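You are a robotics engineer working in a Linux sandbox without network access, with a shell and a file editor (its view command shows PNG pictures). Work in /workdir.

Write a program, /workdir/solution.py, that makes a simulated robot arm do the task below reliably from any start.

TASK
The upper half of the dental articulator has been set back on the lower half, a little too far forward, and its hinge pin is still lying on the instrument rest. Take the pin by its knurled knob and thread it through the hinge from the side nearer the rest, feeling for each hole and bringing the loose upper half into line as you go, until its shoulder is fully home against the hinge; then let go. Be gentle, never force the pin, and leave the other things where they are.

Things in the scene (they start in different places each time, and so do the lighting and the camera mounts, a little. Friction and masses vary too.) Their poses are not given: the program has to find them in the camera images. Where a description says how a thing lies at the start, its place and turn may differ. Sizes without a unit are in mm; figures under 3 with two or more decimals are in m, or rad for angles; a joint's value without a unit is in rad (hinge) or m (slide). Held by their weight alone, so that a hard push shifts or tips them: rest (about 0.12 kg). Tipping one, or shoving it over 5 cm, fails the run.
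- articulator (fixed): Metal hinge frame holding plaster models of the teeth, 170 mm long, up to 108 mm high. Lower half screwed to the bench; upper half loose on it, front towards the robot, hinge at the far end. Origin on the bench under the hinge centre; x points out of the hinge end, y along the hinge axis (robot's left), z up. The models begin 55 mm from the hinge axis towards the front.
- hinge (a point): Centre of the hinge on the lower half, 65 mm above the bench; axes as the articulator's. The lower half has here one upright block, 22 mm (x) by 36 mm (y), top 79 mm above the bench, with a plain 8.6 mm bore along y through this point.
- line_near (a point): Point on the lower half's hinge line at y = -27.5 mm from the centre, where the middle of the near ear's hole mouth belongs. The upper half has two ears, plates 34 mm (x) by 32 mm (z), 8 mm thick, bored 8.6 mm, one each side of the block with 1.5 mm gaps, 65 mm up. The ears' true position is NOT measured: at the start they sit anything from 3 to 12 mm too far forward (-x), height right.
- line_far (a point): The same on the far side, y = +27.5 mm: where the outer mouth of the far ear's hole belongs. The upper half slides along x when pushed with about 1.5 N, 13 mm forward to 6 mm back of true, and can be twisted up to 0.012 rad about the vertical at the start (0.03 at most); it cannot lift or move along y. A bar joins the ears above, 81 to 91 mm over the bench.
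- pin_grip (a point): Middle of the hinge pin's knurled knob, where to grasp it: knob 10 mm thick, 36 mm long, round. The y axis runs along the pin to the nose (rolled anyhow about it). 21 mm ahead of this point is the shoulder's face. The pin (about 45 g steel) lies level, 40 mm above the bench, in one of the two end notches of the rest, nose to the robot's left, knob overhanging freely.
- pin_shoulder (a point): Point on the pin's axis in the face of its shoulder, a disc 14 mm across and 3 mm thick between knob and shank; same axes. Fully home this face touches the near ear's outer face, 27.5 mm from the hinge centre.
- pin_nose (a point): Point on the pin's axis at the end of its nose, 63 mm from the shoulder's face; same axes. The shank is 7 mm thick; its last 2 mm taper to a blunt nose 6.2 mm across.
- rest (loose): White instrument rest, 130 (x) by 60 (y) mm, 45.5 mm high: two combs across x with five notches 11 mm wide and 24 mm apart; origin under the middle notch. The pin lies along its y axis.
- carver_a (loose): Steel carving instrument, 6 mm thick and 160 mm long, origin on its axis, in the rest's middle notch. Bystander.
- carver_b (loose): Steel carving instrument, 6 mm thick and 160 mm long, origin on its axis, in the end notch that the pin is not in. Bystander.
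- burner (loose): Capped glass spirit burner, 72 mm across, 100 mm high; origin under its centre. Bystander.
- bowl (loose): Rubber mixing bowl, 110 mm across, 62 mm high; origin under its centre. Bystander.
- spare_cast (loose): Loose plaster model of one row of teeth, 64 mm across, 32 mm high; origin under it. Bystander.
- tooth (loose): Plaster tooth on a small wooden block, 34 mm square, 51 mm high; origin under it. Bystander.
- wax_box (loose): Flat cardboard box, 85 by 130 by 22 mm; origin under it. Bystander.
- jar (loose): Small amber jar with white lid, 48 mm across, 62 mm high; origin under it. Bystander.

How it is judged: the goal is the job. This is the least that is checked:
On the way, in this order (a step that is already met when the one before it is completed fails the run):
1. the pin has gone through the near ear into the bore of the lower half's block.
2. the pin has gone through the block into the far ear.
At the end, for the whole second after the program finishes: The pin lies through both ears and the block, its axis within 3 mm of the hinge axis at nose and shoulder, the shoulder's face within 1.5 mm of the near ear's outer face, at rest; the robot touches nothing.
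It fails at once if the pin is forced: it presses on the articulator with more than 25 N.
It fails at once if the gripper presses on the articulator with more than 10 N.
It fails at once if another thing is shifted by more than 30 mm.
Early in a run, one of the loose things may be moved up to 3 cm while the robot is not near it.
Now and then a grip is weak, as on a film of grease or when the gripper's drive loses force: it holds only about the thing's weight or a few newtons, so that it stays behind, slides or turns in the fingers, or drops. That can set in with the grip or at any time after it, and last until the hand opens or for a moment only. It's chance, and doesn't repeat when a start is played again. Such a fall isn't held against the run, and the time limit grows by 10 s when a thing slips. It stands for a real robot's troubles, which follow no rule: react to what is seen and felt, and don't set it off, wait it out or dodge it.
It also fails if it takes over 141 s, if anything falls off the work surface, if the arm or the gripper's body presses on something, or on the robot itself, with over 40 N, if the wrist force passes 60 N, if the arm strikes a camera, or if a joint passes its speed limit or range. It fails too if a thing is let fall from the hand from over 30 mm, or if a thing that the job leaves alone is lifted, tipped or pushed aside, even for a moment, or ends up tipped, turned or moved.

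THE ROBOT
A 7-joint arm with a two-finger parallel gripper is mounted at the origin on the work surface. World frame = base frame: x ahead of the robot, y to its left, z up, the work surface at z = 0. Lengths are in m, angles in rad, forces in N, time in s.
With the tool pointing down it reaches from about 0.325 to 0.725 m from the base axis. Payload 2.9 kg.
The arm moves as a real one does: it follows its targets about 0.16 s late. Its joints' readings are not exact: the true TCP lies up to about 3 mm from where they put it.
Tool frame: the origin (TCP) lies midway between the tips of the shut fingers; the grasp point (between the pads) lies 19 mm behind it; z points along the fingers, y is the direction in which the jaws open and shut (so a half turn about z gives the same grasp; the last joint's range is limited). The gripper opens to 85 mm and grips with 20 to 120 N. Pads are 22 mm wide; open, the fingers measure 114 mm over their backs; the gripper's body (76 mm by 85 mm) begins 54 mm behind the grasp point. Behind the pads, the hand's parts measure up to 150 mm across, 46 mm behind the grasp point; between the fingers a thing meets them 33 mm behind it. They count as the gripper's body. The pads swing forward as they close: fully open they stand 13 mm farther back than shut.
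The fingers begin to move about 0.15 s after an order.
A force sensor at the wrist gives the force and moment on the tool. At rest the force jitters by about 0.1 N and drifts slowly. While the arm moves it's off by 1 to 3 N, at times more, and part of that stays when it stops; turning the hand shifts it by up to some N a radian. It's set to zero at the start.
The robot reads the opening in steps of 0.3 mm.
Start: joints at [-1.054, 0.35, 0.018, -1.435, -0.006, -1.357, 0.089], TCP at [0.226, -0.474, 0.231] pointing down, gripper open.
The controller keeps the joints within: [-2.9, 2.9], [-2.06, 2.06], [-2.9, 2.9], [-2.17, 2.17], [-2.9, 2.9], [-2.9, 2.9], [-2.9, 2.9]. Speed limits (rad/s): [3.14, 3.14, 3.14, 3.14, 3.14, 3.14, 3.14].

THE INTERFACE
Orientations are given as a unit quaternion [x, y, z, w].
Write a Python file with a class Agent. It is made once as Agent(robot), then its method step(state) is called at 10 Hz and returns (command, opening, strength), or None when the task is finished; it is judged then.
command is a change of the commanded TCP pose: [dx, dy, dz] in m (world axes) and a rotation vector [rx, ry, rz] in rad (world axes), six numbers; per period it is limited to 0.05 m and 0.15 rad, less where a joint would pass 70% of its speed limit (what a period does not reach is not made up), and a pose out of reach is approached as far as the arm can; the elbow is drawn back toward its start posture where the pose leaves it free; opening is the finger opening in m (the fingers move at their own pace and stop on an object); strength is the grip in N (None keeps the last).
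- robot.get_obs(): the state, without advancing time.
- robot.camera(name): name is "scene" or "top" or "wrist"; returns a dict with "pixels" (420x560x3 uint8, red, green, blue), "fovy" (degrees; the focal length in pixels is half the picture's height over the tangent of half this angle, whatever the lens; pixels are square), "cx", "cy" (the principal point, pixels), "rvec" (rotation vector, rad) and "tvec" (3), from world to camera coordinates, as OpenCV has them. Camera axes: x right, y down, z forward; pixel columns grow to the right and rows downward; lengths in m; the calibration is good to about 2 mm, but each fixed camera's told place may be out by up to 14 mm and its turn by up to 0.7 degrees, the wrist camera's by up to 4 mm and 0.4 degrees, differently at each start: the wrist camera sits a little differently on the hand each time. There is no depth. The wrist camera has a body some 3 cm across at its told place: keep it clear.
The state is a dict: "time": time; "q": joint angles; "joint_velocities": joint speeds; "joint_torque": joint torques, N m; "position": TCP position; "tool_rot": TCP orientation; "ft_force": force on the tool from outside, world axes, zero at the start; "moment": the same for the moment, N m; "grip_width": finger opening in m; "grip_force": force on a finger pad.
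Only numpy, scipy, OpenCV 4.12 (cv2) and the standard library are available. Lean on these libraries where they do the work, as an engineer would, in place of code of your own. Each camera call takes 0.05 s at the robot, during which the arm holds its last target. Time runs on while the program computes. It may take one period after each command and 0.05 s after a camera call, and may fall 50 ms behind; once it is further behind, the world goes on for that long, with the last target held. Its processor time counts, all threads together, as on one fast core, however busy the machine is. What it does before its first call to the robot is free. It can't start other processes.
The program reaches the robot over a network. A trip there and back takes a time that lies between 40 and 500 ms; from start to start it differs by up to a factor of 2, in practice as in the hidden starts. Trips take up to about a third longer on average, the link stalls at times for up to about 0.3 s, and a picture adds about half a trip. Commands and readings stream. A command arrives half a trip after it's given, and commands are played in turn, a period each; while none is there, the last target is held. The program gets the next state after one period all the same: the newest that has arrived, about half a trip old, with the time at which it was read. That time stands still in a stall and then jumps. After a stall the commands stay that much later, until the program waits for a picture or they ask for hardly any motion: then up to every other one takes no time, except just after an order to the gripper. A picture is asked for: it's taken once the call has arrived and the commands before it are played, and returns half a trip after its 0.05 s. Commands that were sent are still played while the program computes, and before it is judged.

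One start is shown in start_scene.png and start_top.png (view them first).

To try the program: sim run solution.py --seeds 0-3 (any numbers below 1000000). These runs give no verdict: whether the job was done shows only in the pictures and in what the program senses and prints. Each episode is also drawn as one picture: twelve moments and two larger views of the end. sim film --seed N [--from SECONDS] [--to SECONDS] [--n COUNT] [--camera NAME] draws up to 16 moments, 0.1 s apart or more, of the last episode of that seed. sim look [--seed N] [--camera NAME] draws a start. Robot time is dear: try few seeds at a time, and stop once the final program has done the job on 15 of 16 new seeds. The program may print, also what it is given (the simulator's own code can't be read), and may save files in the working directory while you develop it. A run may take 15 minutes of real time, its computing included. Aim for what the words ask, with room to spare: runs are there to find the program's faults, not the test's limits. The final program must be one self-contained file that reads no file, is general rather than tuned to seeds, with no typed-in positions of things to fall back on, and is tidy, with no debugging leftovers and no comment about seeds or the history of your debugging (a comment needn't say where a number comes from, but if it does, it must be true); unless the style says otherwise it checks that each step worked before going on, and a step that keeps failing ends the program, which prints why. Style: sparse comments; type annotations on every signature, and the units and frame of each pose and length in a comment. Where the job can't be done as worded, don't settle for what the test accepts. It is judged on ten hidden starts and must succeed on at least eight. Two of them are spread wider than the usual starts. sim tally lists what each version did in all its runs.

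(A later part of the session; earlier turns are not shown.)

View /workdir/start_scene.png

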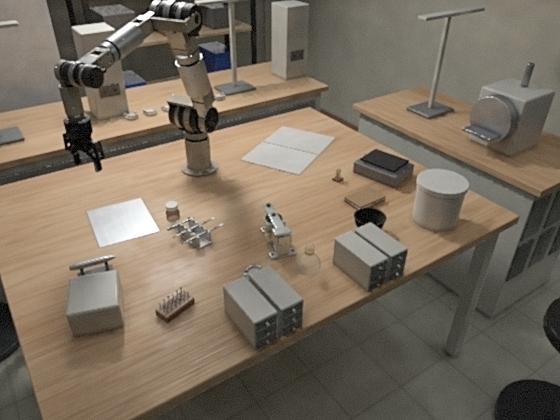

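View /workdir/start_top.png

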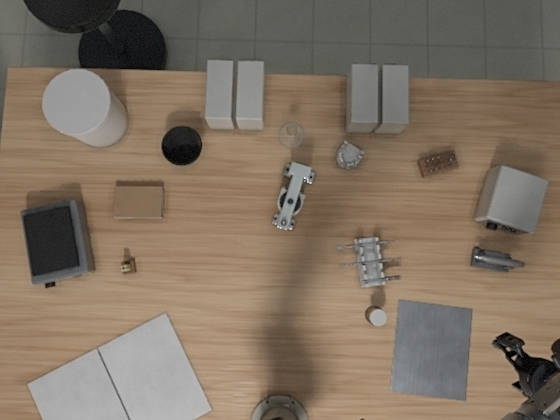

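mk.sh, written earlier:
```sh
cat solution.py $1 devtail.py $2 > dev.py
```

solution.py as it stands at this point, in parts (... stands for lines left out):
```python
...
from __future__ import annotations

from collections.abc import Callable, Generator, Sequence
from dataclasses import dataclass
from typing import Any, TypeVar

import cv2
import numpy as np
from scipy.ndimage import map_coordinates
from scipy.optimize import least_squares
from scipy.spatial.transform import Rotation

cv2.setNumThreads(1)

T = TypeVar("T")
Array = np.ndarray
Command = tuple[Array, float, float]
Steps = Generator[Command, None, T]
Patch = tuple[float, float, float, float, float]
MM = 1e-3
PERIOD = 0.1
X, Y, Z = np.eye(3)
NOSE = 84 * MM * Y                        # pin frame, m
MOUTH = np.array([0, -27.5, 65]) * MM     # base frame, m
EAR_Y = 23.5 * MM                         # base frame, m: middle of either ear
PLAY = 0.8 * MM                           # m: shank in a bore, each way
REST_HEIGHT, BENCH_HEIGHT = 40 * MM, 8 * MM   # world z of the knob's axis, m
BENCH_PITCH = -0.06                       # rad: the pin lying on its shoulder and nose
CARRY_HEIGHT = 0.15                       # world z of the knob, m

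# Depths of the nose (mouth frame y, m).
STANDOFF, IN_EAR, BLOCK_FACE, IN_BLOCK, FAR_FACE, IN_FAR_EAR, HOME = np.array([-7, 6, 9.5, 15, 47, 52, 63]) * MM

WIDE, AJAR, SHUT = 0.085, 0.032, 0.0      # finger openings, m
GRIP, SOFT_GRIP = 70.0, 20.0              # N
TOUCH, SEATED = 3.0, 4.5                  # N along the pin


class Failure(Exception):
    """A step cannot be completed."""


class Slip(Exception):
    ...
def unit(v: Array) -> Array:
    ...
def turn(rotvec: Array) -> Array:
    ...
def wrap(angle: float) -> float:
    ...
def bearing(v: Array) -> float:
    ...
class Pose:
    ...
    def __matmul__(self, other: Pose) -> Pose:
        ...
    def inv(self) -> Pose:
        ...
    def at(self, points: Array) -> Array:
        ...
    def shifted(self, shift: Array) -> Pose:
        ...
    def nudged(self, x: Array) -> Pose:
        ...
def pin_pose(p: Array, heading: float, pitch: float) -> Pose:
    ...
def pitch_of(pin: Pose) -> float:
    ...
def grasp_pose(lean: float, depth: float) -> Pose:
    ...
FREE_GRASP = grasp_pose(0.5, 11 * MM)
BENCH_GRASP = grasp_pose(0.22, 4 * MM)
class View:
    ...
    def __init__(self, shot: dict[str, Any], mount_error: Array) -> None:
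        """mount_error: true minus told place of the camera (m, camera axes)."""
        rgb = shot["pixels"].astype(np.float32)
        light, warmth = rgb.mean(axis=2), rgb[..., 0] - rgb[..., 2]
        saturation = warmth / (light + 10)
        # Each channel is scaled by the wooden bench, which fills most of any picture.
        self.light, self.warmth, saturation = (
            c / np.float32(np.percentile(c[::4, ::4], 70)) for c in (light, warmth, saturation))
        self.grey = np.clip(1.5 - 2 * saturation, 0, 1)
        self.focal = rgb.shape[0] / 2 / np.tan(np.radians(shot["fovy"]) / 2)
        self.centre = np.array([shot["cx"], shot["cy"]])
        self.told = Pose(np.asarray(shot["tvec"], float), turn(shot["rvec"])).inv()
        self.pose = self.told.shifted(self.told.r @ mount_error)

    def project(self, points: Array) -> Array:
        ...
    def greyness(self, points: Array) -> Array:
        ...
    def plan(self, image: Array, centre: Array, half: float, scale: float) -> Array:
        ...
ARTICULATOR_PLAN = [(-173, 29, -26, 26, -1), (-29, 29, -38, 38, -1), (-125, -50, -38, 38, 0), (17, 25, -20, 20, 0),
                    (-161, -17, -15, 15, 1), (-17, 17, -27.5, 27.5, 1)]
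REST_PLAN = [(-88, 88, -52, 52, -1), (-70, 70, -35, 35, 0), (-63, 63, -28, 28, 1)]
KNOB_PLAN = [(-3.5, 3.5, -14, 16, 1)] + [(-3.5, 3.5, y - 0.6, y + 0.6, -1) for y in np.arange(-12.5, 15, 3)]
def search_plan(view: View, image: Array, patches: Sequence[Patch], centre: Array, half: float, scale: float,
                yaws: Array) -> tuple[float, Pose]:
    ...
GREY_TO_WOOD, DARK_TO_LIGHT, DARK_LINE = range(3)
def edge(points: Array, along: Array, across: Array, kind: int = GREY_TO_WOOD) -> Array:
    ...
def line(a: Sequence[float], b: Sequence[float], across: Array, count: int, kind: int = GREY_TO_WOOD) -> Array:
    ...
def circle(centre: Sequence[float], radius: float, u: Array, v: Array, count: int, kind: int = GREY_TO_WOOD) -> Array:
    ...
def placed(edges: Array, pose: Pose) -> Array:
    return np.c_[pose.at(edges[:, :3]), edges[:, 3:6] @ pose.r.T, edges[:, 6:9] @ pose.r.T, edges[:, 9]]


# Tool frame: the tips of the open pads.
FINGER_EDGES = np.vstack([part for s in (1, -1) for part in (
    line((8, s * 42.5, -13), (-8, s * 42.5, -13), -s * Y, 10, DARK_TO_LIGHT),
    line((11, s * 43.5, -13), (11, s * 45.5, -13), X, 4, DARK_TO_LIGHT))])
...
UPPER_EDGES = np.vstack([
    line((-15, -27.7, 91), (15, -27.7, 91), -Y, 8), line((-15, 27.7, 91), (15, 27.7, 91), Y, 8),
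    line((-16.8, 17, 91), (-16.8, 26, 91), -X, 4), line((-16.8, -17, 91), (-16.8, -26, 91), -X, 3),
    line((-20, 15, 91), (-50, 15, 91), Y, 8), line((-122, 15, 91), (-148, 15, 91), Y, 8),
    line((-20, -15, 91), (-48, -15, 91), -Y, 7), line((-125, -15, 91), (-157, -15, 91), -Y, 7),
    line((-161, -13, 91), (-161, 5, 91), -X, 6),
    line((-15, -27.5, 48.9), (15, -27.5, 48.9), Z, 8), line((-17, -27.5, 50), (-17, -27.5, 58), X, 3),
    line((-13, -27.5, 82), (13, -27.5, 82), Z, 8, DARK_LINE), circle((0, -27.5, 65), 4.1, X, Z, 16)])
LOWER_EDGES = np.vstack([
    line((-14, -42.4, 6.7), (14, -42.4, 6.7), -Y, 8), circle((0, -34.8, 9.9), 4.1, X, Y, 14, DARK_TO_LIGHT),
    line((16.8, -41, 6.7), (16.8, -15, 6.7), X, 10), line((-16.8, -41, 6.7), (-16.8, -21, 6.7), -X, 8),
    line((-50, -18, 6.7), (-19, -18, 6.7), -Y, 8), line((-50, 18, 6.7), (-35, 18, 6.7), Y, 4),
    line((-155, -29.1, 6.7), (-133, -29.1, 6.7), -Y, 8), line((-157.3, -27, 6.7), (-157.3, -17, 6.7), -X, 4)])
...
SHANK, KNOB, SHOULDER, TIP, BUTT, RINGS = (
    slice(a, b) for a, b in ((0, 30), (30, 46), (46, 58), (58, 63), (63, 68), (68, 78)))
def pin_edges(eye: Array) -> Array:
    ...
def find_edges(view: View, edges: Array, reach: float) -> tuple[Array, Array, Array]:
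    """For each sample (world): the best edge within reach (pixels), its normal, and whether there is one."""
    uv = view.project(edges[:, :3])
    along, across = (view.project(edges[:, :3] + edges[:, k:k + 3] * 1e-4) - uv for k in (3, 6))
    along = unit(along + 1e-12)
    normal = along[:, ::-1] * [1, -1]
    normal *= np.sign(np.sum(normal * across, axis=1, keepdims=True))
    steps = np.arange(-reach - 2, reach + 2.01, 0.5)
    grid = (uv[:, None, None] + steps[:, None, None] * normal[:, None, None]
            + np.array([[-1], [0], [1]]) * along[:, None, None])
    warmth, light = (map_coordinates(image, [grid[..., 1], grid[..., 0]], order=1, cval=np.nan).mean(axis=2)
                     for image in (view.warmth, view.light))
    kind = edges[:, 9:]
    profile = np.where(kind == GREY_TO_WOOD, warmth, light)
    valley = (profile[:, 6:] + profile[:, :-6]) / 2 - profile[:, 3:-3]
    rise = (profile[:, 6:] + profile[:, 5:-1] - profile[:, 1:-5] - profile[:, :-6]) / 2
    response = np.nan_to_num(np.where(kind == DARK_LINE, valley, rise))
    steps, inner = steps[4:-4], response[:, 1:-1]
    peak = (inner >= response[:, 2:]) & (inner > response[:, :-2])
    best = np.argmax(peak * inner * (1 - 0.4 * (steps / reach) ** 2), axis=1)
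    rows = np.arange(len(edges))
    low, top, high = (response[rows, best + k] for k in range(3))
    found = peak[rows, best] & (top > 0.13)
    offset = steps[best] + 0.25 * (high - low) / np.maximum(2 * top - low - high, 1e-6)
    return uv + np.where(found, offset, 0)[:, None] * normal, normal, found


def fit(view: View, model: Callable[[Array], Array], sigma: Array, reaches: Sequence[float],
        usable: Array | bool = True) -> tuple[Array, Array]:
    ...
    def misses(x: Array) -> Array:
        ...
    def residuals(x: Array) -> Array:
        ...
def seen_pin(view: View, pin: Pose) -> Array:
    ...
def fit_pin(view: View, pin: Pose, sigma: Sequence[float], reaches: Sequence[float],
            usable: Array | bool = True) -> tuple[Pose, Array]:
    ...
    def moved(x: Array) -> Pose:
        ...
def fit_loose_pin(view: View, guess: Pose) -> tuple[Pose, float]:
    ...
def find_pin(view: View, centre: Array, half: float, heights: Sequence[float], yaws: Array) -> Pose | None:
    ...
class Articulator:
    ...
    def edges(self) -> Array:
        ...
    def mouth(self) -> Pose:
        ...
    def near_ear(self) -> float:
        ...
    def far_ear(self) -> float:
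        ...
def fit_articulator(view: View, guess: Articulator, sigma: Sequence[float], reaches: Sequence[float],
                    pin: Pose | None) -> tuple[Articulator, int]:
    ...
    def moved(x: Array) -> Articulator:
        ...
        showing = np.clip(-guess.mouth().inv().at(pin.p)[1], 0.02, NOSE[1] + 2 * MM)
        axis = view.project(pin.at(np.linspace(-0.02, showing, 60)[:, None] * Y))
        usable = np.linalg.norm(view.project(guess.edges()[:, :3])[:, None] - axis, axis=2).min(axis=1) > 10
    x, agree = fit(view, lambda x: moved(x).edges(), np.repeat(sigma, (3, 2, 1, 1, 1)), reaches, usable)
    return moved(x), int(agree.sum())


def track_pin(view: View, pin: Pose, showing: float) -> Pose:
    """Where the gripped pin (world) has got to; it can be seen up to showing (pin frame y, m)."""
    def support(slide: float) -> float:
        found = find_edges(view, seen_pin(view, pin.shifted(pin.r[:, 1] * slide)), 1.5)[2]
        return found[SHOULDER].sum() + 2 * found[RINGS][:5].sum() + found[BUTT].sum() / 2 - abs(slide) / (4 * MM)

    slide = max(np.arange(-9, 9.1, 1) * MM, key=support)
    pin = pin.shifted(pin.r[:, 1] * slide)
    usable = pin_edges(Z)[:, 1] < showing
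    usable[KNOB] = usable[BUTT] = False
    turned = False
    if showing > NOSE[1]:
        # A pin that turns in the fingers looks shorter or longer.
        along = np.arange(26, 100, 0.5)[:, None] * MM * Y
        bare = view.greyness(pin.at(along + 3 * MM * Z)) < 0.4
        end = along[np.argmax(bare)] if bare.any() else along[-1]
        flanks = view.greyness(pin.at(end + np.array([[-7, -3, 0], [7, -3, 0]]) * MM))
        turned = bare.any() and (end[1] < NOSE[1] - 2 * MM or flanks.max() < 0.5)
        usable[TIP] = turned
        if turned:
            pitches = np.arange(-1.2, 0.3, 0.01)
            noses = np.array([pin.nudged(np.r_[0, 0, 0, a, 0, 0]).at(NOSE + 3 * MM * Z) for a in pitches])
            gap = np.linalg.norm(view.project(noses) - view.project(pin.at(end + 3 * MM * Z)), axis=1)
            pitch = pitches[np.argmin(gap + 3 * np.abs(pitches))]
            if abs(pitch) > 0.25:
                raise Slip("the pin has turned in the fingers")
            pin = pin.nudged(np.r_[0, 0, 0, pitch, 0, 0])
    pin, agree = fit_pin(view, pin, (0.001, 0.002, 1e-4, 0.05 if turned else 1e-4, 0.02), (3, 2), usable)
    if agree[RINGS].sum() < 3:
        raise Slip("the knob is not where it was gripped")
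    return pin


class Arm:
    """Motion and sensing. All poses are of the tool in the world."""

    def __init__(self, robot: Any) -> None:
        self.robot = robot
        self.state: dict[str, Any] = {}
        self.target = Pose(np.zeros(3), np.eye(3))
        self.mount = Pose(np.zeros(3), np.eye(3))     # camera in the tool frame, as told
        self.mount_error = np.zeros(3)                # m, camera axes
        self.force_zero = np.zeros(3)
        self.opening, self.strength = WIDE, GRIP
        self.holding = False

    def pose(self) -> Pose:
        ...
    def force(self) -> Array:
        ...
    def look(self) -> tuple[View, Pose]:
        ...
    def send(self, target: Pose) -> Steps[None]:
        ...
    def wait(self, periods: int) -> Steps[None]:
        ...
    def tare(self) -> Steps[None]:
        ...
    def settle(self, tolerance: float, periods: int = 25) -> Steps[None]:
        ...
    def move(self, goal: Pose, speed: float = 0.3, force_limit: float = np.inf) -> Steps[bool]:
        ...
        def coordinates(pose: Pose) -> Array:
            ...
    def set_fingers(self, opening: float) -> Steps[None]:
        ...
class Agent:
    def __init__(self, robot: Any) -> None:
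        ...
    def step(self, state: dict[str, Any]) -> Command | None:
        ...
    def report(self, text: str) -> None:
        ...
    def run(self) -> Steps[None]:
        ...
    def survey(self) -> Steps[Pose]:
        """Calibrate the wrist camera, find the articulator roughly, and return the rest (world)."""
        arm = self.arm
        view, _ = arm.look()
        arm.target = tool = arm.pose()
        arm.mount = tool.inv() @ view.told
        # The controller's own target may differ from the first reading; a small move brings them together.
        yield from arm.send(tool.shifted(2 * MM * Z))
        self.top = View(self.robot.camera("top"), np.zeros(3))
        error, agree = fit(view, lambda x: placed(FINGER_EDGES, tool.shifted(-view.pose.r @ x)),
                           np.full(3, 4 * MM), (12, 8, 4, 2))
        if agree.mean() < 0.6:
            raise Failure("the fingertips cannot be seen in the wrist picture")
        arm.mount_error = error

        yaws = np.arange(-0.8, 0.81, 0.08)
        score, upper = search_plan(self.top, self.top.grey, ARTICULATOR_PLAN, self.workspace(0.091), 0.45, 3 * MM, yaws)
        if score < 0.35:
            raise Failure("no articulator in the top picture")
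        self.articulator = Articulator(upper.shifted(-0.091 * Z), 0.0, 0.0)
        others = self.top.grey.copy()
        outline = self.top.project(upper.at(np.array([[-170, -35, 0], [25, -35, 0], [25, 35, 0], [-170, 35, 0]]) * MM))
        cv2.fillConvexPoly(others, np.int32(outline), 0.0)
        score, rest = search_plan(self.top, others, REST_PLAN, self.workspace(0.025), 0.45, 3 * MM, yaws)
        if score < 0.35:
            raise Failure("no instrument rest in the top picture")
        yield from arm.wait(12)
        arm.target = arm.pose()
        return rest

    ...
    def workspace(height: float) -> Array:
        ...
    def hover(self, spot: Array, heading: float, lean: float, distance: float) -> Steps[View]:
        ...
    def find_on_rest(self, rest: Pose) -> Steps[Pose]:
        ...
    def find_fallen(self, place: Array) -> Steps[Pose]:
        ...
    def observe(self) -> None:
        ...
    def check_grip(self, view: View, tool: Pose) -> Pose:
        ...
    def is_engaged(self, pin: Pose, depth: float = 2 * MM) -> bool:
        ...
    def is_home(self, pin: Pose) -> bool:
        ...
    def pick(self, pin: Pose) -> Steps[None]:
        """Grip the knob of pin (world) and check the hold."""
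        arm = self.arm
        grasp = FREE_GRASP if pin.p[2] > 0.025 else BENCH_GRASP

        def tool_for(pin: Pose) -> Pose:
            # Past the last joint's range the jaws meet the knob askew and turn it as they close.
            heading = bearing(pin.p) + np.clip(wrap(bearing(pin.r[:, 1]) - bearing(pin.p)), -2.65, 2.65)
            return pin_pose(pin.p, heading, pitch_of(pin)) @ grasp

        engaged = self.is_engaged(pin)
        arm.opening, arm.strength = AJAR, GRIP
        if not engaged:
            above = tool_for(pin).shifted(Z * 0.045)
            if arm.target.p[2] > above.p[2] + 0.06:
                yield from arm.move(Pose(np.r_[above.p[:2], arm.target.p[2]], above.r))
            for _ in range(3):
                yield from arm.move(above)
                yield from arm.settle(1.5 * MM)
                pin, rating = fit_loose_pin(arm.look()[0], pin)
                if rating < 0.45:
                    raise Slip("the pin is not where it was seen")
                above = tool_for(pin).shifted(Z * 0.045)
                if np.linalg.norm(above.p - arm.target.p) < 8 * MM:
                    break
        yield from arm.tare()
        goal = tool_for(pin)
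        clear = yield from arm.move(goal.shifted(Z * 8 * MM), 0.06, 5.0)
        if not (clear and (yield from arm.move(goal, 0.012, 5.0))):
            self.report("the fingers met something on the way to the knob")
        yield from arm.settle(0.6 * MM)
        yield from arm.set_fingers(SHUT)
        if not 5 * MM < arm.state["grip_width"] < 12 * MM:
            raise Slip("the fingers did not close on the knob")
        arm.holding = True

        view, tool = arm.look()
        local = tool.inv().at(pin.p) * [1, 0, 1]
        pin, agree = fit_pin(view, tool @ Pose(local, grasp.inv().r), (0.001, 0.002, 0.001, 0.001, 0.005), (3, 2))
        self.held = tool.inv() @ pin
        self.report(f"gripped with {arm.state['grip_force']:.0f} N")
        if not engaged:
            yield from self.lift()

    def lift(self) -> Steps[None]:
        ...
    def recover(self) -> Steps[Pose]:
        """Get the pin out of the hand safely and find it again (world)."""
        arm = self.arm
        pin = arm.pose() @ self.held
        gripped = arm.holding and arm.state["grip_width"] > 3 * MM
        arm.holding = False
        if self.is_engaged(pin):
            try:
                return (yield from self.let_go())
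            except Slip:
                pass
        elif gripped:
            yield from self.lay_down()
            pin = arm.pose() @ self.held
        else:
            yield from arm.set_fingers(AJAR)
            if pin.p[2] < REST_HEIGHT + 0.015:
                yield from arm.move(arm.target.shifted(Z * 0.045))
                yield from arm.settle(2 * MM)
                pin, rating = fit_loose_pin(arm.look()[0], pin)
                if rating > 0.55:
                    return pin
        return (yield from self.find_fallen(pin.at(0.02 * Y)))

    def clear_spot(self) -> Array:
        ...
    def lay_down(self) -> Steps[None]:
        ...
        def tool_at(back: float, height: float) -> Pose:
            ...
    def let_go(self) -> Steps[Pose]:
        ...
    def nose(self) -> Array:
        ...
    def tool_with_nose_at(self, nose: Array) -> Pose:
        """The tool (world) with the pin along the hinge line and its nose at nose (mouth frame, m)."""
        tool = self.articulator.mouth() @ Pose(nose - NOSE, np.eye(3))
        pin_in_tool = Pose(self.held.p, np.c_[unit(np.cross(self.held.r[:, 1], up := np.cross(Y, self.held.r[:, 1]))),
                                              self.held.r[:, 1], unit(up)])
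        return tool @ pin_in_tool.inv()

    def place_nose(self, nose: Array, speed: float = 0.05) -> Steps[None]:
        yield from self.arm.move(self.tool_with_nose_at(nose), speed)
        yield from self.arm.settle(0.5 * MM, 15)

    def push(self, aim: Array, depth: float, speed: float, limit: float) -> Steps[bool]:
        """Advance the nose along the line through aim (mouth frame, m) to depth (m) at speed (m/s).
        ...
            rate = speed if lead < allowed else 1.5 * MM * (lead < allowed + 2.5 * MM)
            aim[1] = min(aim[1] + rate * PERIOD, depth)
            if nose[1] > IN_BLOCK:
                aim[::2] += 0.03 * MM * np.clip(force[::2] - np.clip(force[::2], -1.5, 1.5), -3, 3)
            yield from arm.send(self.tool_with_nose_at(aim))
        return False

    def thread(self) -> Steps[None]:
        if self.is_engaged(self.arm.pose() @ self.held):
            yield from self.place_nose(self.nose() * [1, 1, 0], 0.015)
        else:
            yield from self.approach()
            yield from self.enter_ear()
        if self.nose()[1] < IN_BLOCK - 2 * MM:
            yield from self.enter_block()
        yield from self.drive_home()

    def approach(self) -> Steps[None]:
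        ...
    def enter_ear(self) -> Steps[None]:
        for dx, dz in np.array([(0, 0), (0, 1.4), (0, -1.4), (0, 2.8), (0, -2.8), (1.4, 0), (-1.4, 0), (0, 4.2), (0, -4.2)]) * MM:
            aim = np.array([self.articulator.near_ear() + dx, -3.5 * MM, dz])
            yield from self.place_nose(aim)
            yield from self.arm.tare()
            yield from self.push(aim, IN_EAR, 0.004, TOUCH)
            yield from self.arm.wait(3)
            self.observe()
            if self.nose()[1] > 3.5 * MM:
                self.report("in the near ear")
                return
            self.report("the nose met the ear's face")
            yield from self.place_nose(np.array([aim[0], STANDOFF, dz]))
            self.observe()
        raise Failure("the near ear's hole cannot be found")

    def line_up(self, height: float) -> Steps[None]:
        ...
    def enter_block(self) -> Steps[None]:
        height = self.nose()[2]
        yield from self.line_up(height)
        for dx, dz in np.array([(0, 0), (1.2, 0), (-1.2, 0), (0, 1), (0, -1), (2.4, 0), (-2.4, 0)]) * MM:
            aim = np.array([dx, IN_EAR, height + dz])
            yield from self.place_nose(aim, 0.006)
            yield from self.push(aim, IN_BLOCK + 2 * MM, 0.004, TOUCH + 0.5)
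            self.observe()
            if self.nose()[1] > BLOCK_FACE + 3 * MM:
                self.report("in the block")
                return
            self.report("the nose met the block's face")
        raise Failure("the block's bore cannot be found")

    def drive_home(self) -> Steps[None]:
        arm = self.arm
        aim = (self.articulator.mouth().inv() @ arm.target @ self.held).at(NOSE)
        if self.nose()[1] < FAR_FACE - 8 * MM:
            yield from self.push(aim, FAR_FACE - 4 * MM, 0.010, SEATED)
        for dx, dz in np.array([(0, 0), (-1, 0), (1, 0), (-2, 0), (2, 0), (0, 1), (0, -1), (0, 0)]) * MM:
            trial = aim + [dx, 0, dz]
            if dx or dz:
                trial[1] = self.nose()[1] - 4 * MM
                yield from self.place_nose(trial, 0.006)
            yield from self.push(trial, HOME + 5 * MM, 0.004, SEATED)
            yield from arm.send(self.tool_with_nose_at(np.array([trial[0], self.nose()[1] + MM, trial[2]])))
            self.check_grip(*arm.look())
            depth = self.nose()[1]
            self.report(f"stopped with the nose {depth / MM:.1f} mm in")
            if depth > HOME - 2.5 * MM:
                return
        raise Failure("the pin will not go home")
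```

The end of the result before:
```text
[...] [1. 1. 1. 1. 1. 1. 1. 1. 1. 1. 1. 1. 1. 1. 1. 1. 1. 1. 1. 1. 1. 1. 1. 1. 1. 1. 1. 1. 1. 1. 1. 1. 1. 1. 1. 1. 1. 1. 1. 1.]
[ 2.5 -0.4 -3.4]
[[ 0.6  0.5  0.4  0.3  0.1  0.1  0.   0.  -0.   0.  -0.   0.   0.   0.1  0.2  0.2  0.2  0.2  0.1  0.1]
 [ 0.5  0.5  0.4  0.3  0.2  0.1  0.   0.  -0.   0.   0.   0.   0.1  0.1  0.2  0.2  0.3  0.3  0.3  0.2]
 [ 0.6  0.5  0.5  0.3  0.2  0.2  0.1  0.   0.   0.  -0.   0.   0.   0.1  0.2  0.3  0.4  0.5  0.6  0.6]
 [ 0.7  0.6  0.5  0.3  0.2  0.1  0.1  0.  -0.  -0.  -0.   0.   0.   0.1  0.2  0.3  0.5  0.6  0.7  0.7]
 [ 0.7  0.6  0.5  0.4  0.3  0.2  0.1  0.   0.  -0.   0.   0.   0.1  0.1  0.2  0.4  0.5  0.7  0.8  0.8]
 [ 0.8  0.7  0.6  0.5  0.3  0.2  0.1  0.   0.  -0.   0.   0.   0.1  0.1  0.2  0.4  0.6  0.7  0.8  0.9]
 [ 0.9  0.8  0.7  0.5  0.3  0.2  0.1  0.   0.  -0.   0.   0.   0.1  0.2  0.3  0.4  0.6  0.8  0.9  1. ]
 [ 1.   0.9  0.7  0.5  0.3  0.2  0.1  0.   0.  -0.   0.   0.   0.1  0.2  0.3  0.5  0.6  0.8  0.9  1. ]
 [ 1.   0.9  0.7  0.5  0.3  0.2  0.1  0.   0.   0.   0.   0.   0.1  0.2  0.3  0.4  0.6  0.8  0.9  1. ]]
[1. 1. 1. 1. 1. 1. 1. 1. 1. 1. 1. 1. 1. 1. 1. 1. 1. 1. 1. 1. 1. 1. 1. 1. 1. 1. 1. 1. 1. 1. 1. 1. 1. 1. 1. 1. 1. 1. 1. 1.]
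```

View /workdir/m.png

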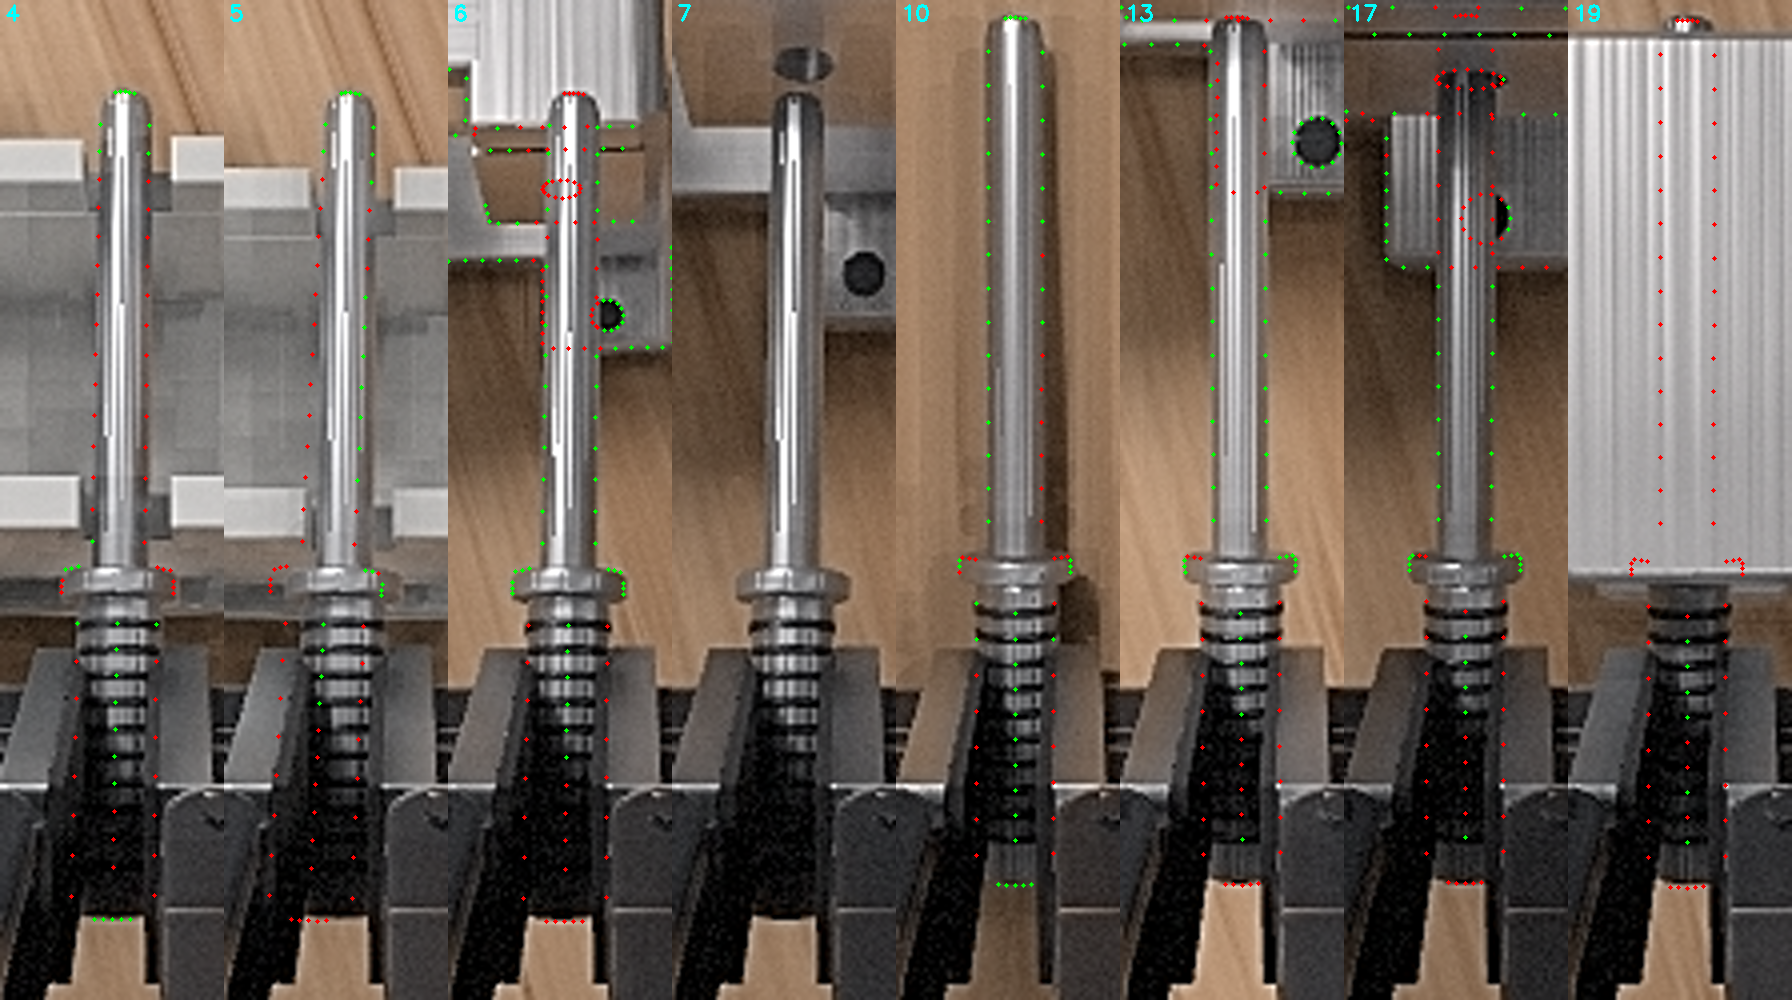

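```bash
cd /workdir; cat > ed.py <<'E'
import re
class Ed:
    def __init__(s): s.t=open('solution.py').read()
    def rep(s,a,b):
        assert s.t.count(a)==1,(s.t.count(a),a); s.t=s.t.replace(a,b)
    def between(s,a,b,new):
        assert s.t.count(a)==1,(s.t.count(a),a); i=s.t.index(a); j=s.t.index(b,i+1) if b else len(s.t); s.t=s.t[:i]+new+s.t[j:]
    def save(s): open('solution.py','w').write(s.t)
E
cat > p1.py <<'E'
from ed import Ed
e=Ed()
e.rep('''"""mount_error: true minus told place of the camera (m, camera axes)."""''','''"""mount_error: the camera's true pose in its told frame, as a shift (m) and a rotation vector (rad)."""''')
e.rep("self.told.shifted(self.told.r @ mount_error)","self.told.nudged(mount_error)")
e.rep("self.mount_error = np.zeros(3)                # m, camera axes","self.mount_error = np.zeros(6)                # see View")
e.rep('View(self.robot.camera("top"), np.zeros(3))','View(self.robot.camera("top"), np.zeros(6))')
e.rep('''placed(FINGER_EDGES, tool.shifted(-view.pose.r @ x)),
                           np.full(3, 4 * MM), (12, 8, 4, 2))''','''placed(FINGER_EDGES, view.told @ view.told.nudged(x).inv() @ tool),
                           np.array([0.004, 0.004, 0.004, 1e-4, 1e-4, 0.01]), (12, 8, 4, 2))''')
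e.rep("line((11, s * 43.5, -13), (11, s * 45.5, -13), X, 4, DARK_TO_LIGHT)","line((11, s * 43.7, -13), (11, s * 45.3, -13), X, 8, DARK_TO_LIGHT)")
e.between("    steps = np.arange(-reach - 2","    peak = (inner",'''    steps = np.arange(-reach - 3, reach + 3.01, 0.5)
    grid = (uv[:, None, None] + steps[:, None, None] * normal[:, None, None]
            + np.array([[-1], [0], [1]]) * along[:, None, None])
    warmth, light = (map_coordinates(image, [grid[..., 1], grid[..., 0]], order=1, cval=np.nan).mean(axis=2)
                     for image in (view.warmth, view.light))
    # Colour is blurrier than brightness, so its step is taken over a wider span.
    kernels = ((warmth, np.array([-1, -1, -1, -1, 0, 0, 0, 1, 1, 1, 1]) / 4),
               (light, np.array([-1, -1, 0, 0, 0, 1, 1]) / 2), (light, np.array([1, 0, 0, -2, 0, 0, 1]) / 2))
    responses = np.nan_to_num([correlate1d(profiles, kernel)[:, 5:-5] for profiles, kernel in kernels])
    rows = np.arange(len(edges))
    response = responses[edges[:, 9].astype(int), rows]
    steps, inner = steps[6:-6], response[:, 1:-1]
''')
e.rep("    rows = np.arange(len(edges))\n    low,","    low,")
e.rep("(top > 0.13)","(top > 0.16)")
e.rep("import map_coordinates","import correlate1d, map_coordinates")
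e.between("def track_pin","class Arm:",'''def track_pin(view: View, pin: Pose, showing: float) -> Pose:
    """Where the gripped pin (world) has got to; it can be seen up to showing (pin frame y, m).

    The jaws fix it sideways, so it can only have slid or pitched.
    """
    def support(slide: float) -> float:
        edges = seen_pin(view, pin.shifted(pin.r[:, 1] * slide))
        edges[BUTT, 9] = DARK_TO_LIGHT
        found = find_edges(view, edges, 1.5)[2]
        return found[SHOULDER].sum() / 2 + found[RINGS][:6].sum() + found[BUTT].sum() - abs(slide) / (4 * MM)

    pin = pin.shifted(pin.r[:, 1] * max(np.arange(-9, 9.1, 1) * MM, key=support))
    usable = np.zeros(RINGS.stop, bool)
    usable[RINGS] = True
    if showing > NOSE[1]:
        # A pin whose nose has sunk looks shorter.
        along = (np.arange(26, 88, 0.5)[:, None] * Y + 3 * Z) * MM
        bare = along[view.greyness(pin.at(along)) < 0.4]
        if len(bare) and bare[0, 1] < NOSE[1] - MM:
            pitches = np.arange(-1.2, 0, 0.01)
            tips = view.project(np.array([pin.nudged(np.r_[0, 0, 0, a, 0, 0]).at(NOSE + 3 * MM * Z) for a in pitches]))
            pitch = pitches[np.argmin(np.linalg.norm(tips - view.project(pin.at(bare[0])), axis=1))]
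            if pitch < -0.25:
                raise Slip("the pin has turned in the fingers")
            pin = pin.nudged(np.r_[0, 0, 0, pitch, 0, 0])
        around = np.array([[-7, -2, 0], [7, -2, 0], [-2, 3, 3], [2, 3, 3]]) * MM
        usable[TIP] = view.greyness(pin.at(NOSE + around)).max() < 0.4
    pin, agree = fit_pin(view, pin, (1e-5, 0.002, 1e-4, 0.05 if usable[TIP].any() else 1e-4, 1e-4), (2, 2), usable)
    if agree[RINGS].sum() < 3:
        raise Slip("the knob is not where it was gripped")
    return pin


''')
e.rep("(0.001, 0.002, 0.001, 0.001, 0.005), (3, 2))","(1e-5, 0.002, 0.001, 0.001, 1e-4), (3, 2))")
e.between('''        tool = self.articulator.mouth() @ Pose(nose - NOSE''',"    def place_nose",'''        return self.articulator.mouth() @ Pose(nose - NOSE, np.eye(3)) @ self.held.inv()

    def aim(self) -> Array:
        """Where the arm's target puts the nose (mouth frame, m)."""
        return (self.articulator.mouth().inv() @ self.arm.target @ self.held).at(NOSE)

    def load(self) -> Array:
        """Force on the pin (N, mouth axes)."""
        return self.arm.force() @ self.articulator.mouth().r

''')
e.between("    def push(","    def thread(",'''    def push(self, aim: Array, depth: float, speed: float) -> Steps[bool]:
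        """Advance the nose along the line through aim (mouth frame, m) to depth (m); False if it is stopped.

        The arm is springy, so keeping its target only a little ahead of the last reading bounds the
        force however late the readings are. Within the bore, aim yields to side forces.
        """
        aim[1] = self.aim()[1]
        best, stuck, pressed = -np.inf, 0, 0
        while stuck < 25 and pressed < 8:
            nose, load = self.nose(), self.load()
            best, stuck = (nose[1], 0) if nose[1] > best + 0.3 * MM else (best, stuck + 1)
            if -load[1] > TOUCH or np.hypot(load[0], load[2]) > SIDE_LOAD:
                # Lean on it for a moment: on the rim of a hole the nose slips in.
                aim[1] = nose[1] + 0.3 * MM
                pressed += 1
            elif nose[1] > depth - 2 * MM and aim[1] >= depth:
                return True
            else:
                lead, allowed = aim[1] - nose[1], 2 * MM + speed * 0.4
                rate = speed if lead < allowed else 1.5 * MM * (lead < allowed + 1.5 * MM)
                aim[1] = min(aim[1] + rate * PERIOD, depth)
            if nose[1] > IN_BLOCK:
                aim[::2] += 0.03 * MM * np.clip(load[::2] - np.clip(load[::2], -1.5, 1.5), -3, 3)
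            yield from self.arm.send(self.tool_with_nose_at(aim))
        aim[1] = self.nose()[1]
        yield from self.arm.send(self.tool_with_nose_at(aim))
        return False

    def unload(self) -> Steps[None]:
        """Ease off what the arm is pressing with, or it would spring forward when the fingers open."""
        for _ in range(30):
            load = self.load()
            if np.linalg.norm(load) < 2.5:
                break
            yield from self.arm.send(self.tool_with_nose_at(self.nose() + np.clip(0.15 * load, -0.8, 0.8) * MM))
        yield from self.arm.send(self.tool_with_nose_at(self.nose()))

''')
e.rep("TOUCH, SEATED = 3.0, 4.5                  # N along the pin","TOUCH, SIDE_LOAD = 3.0, 6.0               # N along and across the pin at which a push stops")
e.rep("np.array([-7, 6, 9.5,","np.array([-8, 5.5, 9.5,")
e.rep('''            aim = np.array([self.articulator.near_ear() + dx, -3.5 * MM, dz])
            yield from self.place_nose(aim)
            yield from self.arm.tare()
            yield from self.push(aim, IN_EAR, 0.004, TOUCH)
            yield from self.arm.wait(3)
''','''            aim = np.array([self.articulator.near_ear() + dx, STANDOFF, dz])
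            if np.linalg.norm(aim - self.aim()) > MM:
                yield from self.place_nose(aim)
            yield from self.arm.tare()
            yield from self.push(aim, IN_EAR, 0.004)
            yield from self.arm.wait(2)
''')
e.rep("IN_BLOCK + 2 * MM, 0.004, TOUCH + 0.5)","IN_BLOCK + 2 * MM, 0.004)")
e.between("    def drive_home",None,'''    def drive_home(self) -> Steps[None]:
        aim = self.aim()
        if self.nose()[1] < FAR_FACE - 8 * MM:
            yield from self.push(aim, FAR_FACE - 4 * MM, 0.010)
        for dx, dz in np.array([(0, 0), (-1, 0), (1, 0), (-2, 0), (2, 0), (0, 1), (0, -1), (0, 0)]) * MM:
            trial = aim + [dx, 0, dz]
            if dx or dz:
                trial[1] = self.nose()[1] - 4 * MM
                yield from self.place_nose(trial, 0.006)
            if self.nose()[1] > HOME - 5 * MM or (yield from self.push(trial, HOME - 2 * MM, 0.005)):
                yield from self.push(trial, HOME + 6 * MM, 0.0025)
            self.check_grip(*self.arm.look())
            depth = self.nose()[1]
            self.report(f"stopped with the nose {depth / MM:.1f} mm in")
            if depth > HOME - 2.5 * MM:
                return
        raise Failure("the pin will not go home")
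''')
e.rep('''        pin = arm.pose() @ self.held
        yield from arm.set_fingers(AJAR)
        yield from arm.move(arm.target.nudged(np.r_[0, 0, -0.03, 0, 0, 0]))
''','''        if arm.holding:
            yield from self.unload()
        pin = arm.pose() @ self.held
        yield from arm.set_fingers(AJAR)
        yield from arm.move(arm.target.nudged(np.r_[0, 0, -0.02, 0, 0, 0]))
        behind = Pose(pin.at(-0.06 * Y) + 0.015 * Z, self.articulator.mouth().r)
        yield from arm.move(behind @ FREE_GRASP)
''')
e.save()
E
python3 p1.py
cat > sweep.py <<'E'

class Agent(Agent):
    def drive_home(s):
        aim=s.aim(); yield from s.push(aim,.025,.006); yield from s.arm.wait(6); s.observe()
        for k in (0,2):
            ends=[]
            for sg in (1,-1):
                pts=[]
                for i in range(70):
                    aim[k]+=sg*.0001; yield from s.arm.send(s.tool_with_nose_at(aim)); pts.append((s.nose()[k]*1e3,s.load()[k]))
                    if i>10 and -sg*s.load()[k]>4: break
                print('  sweep',k,sg,' '.join('%.1f:%.1f'%p for p in pts[::3]+pts[-1:])); ends.append(pts[-1][0])
            aim[k]=np.mean(ends)*1e-3; print('CENTRE',k,np.round(ends,2),round(np.mean(ends),2))
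            yield from s.place_nose(aim,.004)
        s.observe()
        yield from super().drive_home()
E
sh mk.sh scale.py sweep.py; sim run dev.py --seeds 2-4
```

```text
seed 2: ran (118.67 s, 1.02 s of it while the program computed)
  peaks (forces smoothed over 0.04 s; joint_speed as a share of its limit): {'wrist_N': 8.33, 'joint_speed': 0.34}
  printed:
    id 23677
      19.9 s  gripped with 69 N
            obs#7 mouth [583.1 -32.6  62.8] yaw -0.2479 slide -5.36 tw 0.0005 n=98 nose [  8.3 -20.   86.7] F [-0.3 -0.5 -0.2]
            obs#8 mouth [583.1 -33.4  61.9] yaw -0.2504 slide -5.15 tw 0.0003 n=92 nose [-5.5 -7.1  0.7] F [-0.3 -0.3 -0.3]
      31.2 s  the near ear is 5.1 mm too far forward
            obs#9 mouth [583.  -34.1  63. ] yaw -0.2522 slide -5.14 tw -0.0019 n=81 nose [-4.7 -0.4 -1.6] F [ 0.2 -5.7  0.7]
      38.0 s  the nose met the ear's face
            obs#10 mouth [583.  -34.1  62.8] yaw -0.2522 slide -4.98 tw -0.0036 n=89 nose [-5.  -8.1  0.1] F [ 0.1  0.1 -0.2]
            obs#11 mouth [582.8 -34.   63. ] yaw -0.2544 slide -5.09 tw -0.0015 n=104 nose [-4.8  5.7  1.2] F [ 0.2  0.  -0. ]
      48.1 s  in the near ear
            obs#12 mouth [582.7 -34.3  63.3] yaw -0.2527 slide -0.57 tw -0.0021 n=90 nose [0.8 6.3 0.7] F [-1.4  0.6 -0.1]
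      51.9 s  ears at -0.6 and -0.5 mm
            obs#13 mouth [582.5 -33.8  62.7] yaw -0.2539 slide 0.46 tw -0.0008 n=101 nose [ 0.5 16.3  1.4] F [ 3.6 -0.5 -0. ]
      60.1 s  in the block
            obs#14 mouth [582.7 -33.8  62.6] yaw -0.2556 slide 0.14 tw 0.0011 n=94 nose [ 0.8 25.5  1.7] F [ 1.2 -0.4 -0.3]
      sweep 0 1 0.8:1.3 0.8:1.3 0.9:0.9 0.9:1.0 1.2:0.1 1.4:-0.9 1.7:-1.5 2.7:-1.5 3.1:-1.3 3.3:-1.7 3.5:-2.4 3.7:-3.3 4.0:-4.2 4.0:-4.2
      sweep 0 -1 4.0:-4.3 4.2:-5.1 4.4:-5.4 4.4:-5.4 4.4:-5.4 4.4:-5.4 4.4:-5.4 4.4:-5.5 4.4:-5.4 4.3:-5.4 4.3:-5.2 4.4:-4.9 3.6:-1.9 3.1:-0.4 2.9:-0.1 1.8:0.0 1.7:0.8 1.1:1.9 0.8:3.0 0.4:4.2 0.4:4.2
    CENTRE 0 [4.01 0.44] 2.22
      sweep 2 1 1.5:-0.1 1.7:0.1 1.7:0.1 1.7:-0.0 1.7:0.0 2.0:0.1 2.1:0.0 2.1:-0.1 2.6:-0.6 3.3:-2.5 3.8:-3.9 3.9:-4.1
      sweep 2 -1 4.0:-4.5 4.3:-5.5 4.6:-6.3 4.6:-6.4 4.6:-6.3 4.6:-6.4 4.6:-6.6 4.5:-6.1 4.4:-6.0 4.0:-4.8 3.3:-2.7 2.9:-1.6 2.6:-1.0 2.0:-0.2 1.5:-0.3 1.1:-0.2 0.8:-0.2 0.7:0.2 0.3:0.9 0.1:1.3 -0.1:2.0 -0.5:3.1 -0.7:3.7 -0.7:3.9 -0.7:3.9
    CENTRE 2 [ 3.89 -0.72] 1.58
            obs#15 mouth [582.5 -33.9  62.6] yaw -0.2561 slide 2.42 tw 0.0007 n=98 nose [ 2.9 25.3 -1.4] F [0.4 0.3 5.7]
      96.6 s  stopped with the nose 36.6 mm in
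     109.0 s  stopped with the nose 62.4 mm in
     117.0 s  gap at the shoulder -1.0 mm
     117.0 s  done: the pin is home
    mount [-0.9 -3.7  0.4  0.  -0.  -2.8] [  67.9    9.9 -143.2]
seed 3: ran (101.93 s, 0.93 s of it while the program computed)
  peaks (forces smoothed over 0.04 s; joint_speed as a share of its limit): {'wrist_N': 6.12, 'joint_speed': 0.36}
  printed:
    id 23654
      19.1 s  gripped with 69 N
            obs#7 mouth [609.5  68.3  61. ] yaw 0.0434 slide -1.43 tw -0.0078 n=103 nose [ -8.1 -41.5  88.9] F [ 0.3  0.1 -0.2]
            obs#8 mouth [609.2  67.5  61.5] yaw 0.0385 slide -1.33 tw -0.0078 n=87 nose [-1.7 -7.  -1.1] F [ 0.4 -0.   0.1]
      30.2 s  the near ear is 1.5 mm too far forward
            obs#9 mouth [608.9  67.5  61.2] yaw 0.0434 slide -1.09 tw -0.0191 n=69 nose [-1.1  5.6  0.2] F [ 0.   0.1 -0.1]
      34.6 s  in the near ear
            obs#10 mouth [609.1  67.5  61.4] yaw 0.0438 slide -1.24 tw -0.0207 n=69 nose [-0.7  6.2  0. ] F [-0.6 -0.1  0.4]
      37.0 s  ears at -1.7 and -0.7 mm
            obs#11 mouth [609.4  67.4  61.6] yaw 0.0432 slide -1.06 tw -0.0170 n=67 nose [ 0.1  5.3 -0.2] F [-1.4  0.1  0.7]
      38.5 s  ears at -1.5 and -0.7 mm
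            obs#12 mouth [609.   67.6  61.2] yaw 0.0420 slide -0.07 tw -0.0142 n=69 nose [1.3 5.1 0.4] F [-1.5 -0.3  0.6]
      40.0 s  ears at -0.4 and 0.3 mm
            obs#13 mouth [609.1  67.5  61. ] yaw 0.0442 slide -0.05 tw -0.0233 n=67 nose [-0.1  9.1  0.3] F [ 0.8 -4.8  0.2]
      46.2 s  the nose met the block's face
            obs#14 mouth [609.   68.1  59.2] yaw 0.0435 slide 0.88 tw -0.0162 n=61 nose [ 1.4 16.7  2. ] F [ 0.8 -0.5  0.9]
      53.1 s  in the block
            obs#15 mouth [608.9  67.6  60.9] yaw 0.0453 slide 1.29 tw -0.0160 n=57 nose [ 1.5 25.7  0.2] F [0.5 0.1 1.3]
      sweep 0 1 1.5:0.4 1.5:0.5 1.5:1.3 0.9:1.7 1.3:0.5 1.5:-0.0 1.6:-0.2 1.9:-1.0 3.0:-1.3 3.5:-1.7 3.8:-2.2 4.1:-3.0 4.4:-3.9 4.5:-4.4
      sweep 0 -1 4.7:-4.7 4.8:-5.0 4.9:-5.1 4.9:-5.2 4.9:-5.1 4.9:-5.2 4.9:-5.1 4.9:-5.1 4.9:-5.0 4.9:-5.0 4.9:-5.1 3.9:-1.3 2.9:-0.0 2.2:0.0 2.2:0.0 2.3:0.1 1.8:1.1 1.2:1.7 0.8:2.5 0.4:3.9 0.3:4.2
    CENTRE 0 [4.52 0.28] 2.4
      sweep 2 1 2.0:-0.1 2.0:-0.1 1.9:-0.0 2.0:0.0 2.2:-0.2 2.2:-0.1 2.2:0.1 2.4:-0.3 2.6:-0.8 3.6:-2.8 4.0:-3.6 4.4:-4.4
      sweep 2 -1 4.4:-4.6 4.8:-5.1 4.8:-5.2 4.8:-5.0 4.9:-5.4 5.0:-5.6 5.0:-5.4 4.9:-5.6 4.9:-5.3 4.9:-5.0 3.7:-2.7 3.0:-1.4 2.9:-0.8 2.2:-0.1 1.6:0.0 1.3:-0.1 1.0:0.1 0.6:0.3 0.4:0.5 0.2:1.1 -0.1:1.6 -0.4:2.2 -0.7:2.8 -1.0:3.3 -1.0:3.3
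    CENTRE 2 [ 4.38 -1.04] 1.67
            obs#16 mouth [609.1  67.8  60.8] yaw 0.0428 slide 1.73 tw -0.0114 n=60 nose [ 1.9 24.8  1.6] F [-0.3  0.1 -0.2]
      92.8 s  stopped with the nose 62.4 mm in
     100.4 s  gap at the shoulder -1.7 mm
     100.4 s  done: the pin is home
    mount [-0.3 -1.2  3.5  0.   0.   1.4] [  67.9    9.9 -143.2]
seed 4: ran (108.92 s, 0.88 s of it while the program computed)
  peaks (forces smoothed over 0.04 s; joint_speed as a share of its limit): {'wrist_N': 7.87, 'joint_speed': 0.35}
  printed:
    id 23635
      18.3 s  gripped with 69 N
            obs#7 mouth [602.1  83.   63.2] yaw -0.2561 slide -1.25 tw -0.0046 n=125 nose [-10.6 -31.5  86.6] F [-0.1 -0.2 -0.6]
            obs#8 mouth [602.   82.5  62.8] yaw -0.2582 slide -1.28 tw -0.0083 n=95 nose [-1.4 -7.4  0.1] F [-0.  -0.3 -0.6]
      29.1 s  the near ear is 1.5 mm too far forward
            obs#9 mouth [602.   82.2  63.2] yaw -0.2581 slide -1.54 tw -0.0054 n=95 nose [-1.6  6.1 -0.4] F [0.3 0.2 0.6]
      34.2 s  in the near ear
            obs#10 mouth [601.9  82.2  63.2] yaw -0.2571 slide -0.92 tw -0.0068 n=95 nose [ 0.3  6.6 -0.5] F [-1.2 -0.1  0.8]
      37.0 s  ears at -1.1 and -0.8 mm
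            obs#11 mouth [601.8  82.1  63.4] yaw -0.2581 slide 0.35 tw -0.0029 n=89 nose [ 1.6  5.5 -0.8] F [-1.5  0.5  1.1]
      38.5 s  ears at 0.3 and 0.4 mm
            obs#12 mouth [601.7  82.3  63.1] yaw -0.2586 slide 0.45 tw -0.0051 n=92 nose [ 0.5  9.3 -0.7] F [ 0.6 -7.5  1.3]
      44.1 s  the nose met the block's face
            obs#13 mouth [601.7  82.3  62.9] yaw -0.2560 slide 0.92 tw -0.0099 n=99 nose [ 1.5 16.6 -0.5] F [ 1.7 -0.7  1.8]
      51.8 s  in the block
            obs#14 mouth [601.7  82.6  62.5] yaw -0.2557 slide 0.78 tw -0.0095 n=97 nose [ 1.5 25.2  0.1] F [ 0.4 -0.4  2.1]
      sweep 0 1 1.5:0.5 1.5:0.7 1.6:0.0 1.7:-0.3 1.7:-0.4 1.8:-0.4 1.8:-0.1 2.1:-1.0 2.8:-1.3 3.2:-1.5 3.5:-2.1 3.7:-2.8 4.0:-3.6 4.3:-4.4
      sweep 0 -1 4.3:-4.4 4.4:-5.0 4.5:-5.2 4.5:-5.3 4.5:-5.2 4.5:-5.2 4.5:-5.3 4.5:-5.3 4.5:-5.2 4.5:-5.3 4.5:-5.1 4.5:-5.2 3.8:-1.5 3.0:0.2 3.0:0.1 3.0:0.0 2.9:0.8 2.2:1.9 1.8:2.1 1.5:3.0 1.0:4.0
    CENTRE 0 [4.27 0.96] 2.62
      sweep 2 1 -0.3:2.2 -0.3:2.2 -0.3:2.2 -0.3:2.3 -0.0:1.8 -0.1:1.8 -0.1:1.8 0.0:1.4 1.3:0.1 1.9:0.0 2.3:-0.4 2.5:-0.9 2.8:-1.4 3.0:-2.1 3.2:-2.4 3.5:-3.2 3.8:-4.2 3.8:-4.2
      sweep 2 -1 3.9:-4.5 4.1:-5.0 4.4:-5.6 4.4:-5.7 4.4:-5.7 4.4:-5.8 4.4:-5.7 4.4:-5.7 4.4:-5.7 3.4:-2.8 2.9:-1.5 2.6:-1.0 2.1:-0.2 1.5:0.1 1.0:0.3 0.7:0.5 0.4:0.6 0.2:1.2 -0.0:1.7 -0.3:2.5 -0.5:2.9 -0.8:3.6 -0.8:4.0 -0.9:4.3
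    CENTRE 2 [ 3.76 -0.95] 1.41
            obs#15 mouth [601.9  82.3  62.9] yaw -0.2560 slide 2.58 tw -0.0072 n=96 nose [ 2.8 25.3 -2. ] F [ 0.2 -0.2  5.9]
      86.5 s  stopped with the nose 28.6 mm in
      99.8 s  stopped with the nose 62.6 mm in
     107.3 s  gap at the shoulder -1.5 mm
     107.3 s  done: the pin is home
    mount [-0.2  0.7 -1.2  0.   0.   2.8] [  67.9    9.9 -143.2]
seed 2 drawn, picture: /workdir/pics/film_8_2.png
seed 3 drawn, picture: /workdir/pics/film_8_3.png
seed 4 drawn, picture: /workdir/pics/film_8_4.png
3 run
```

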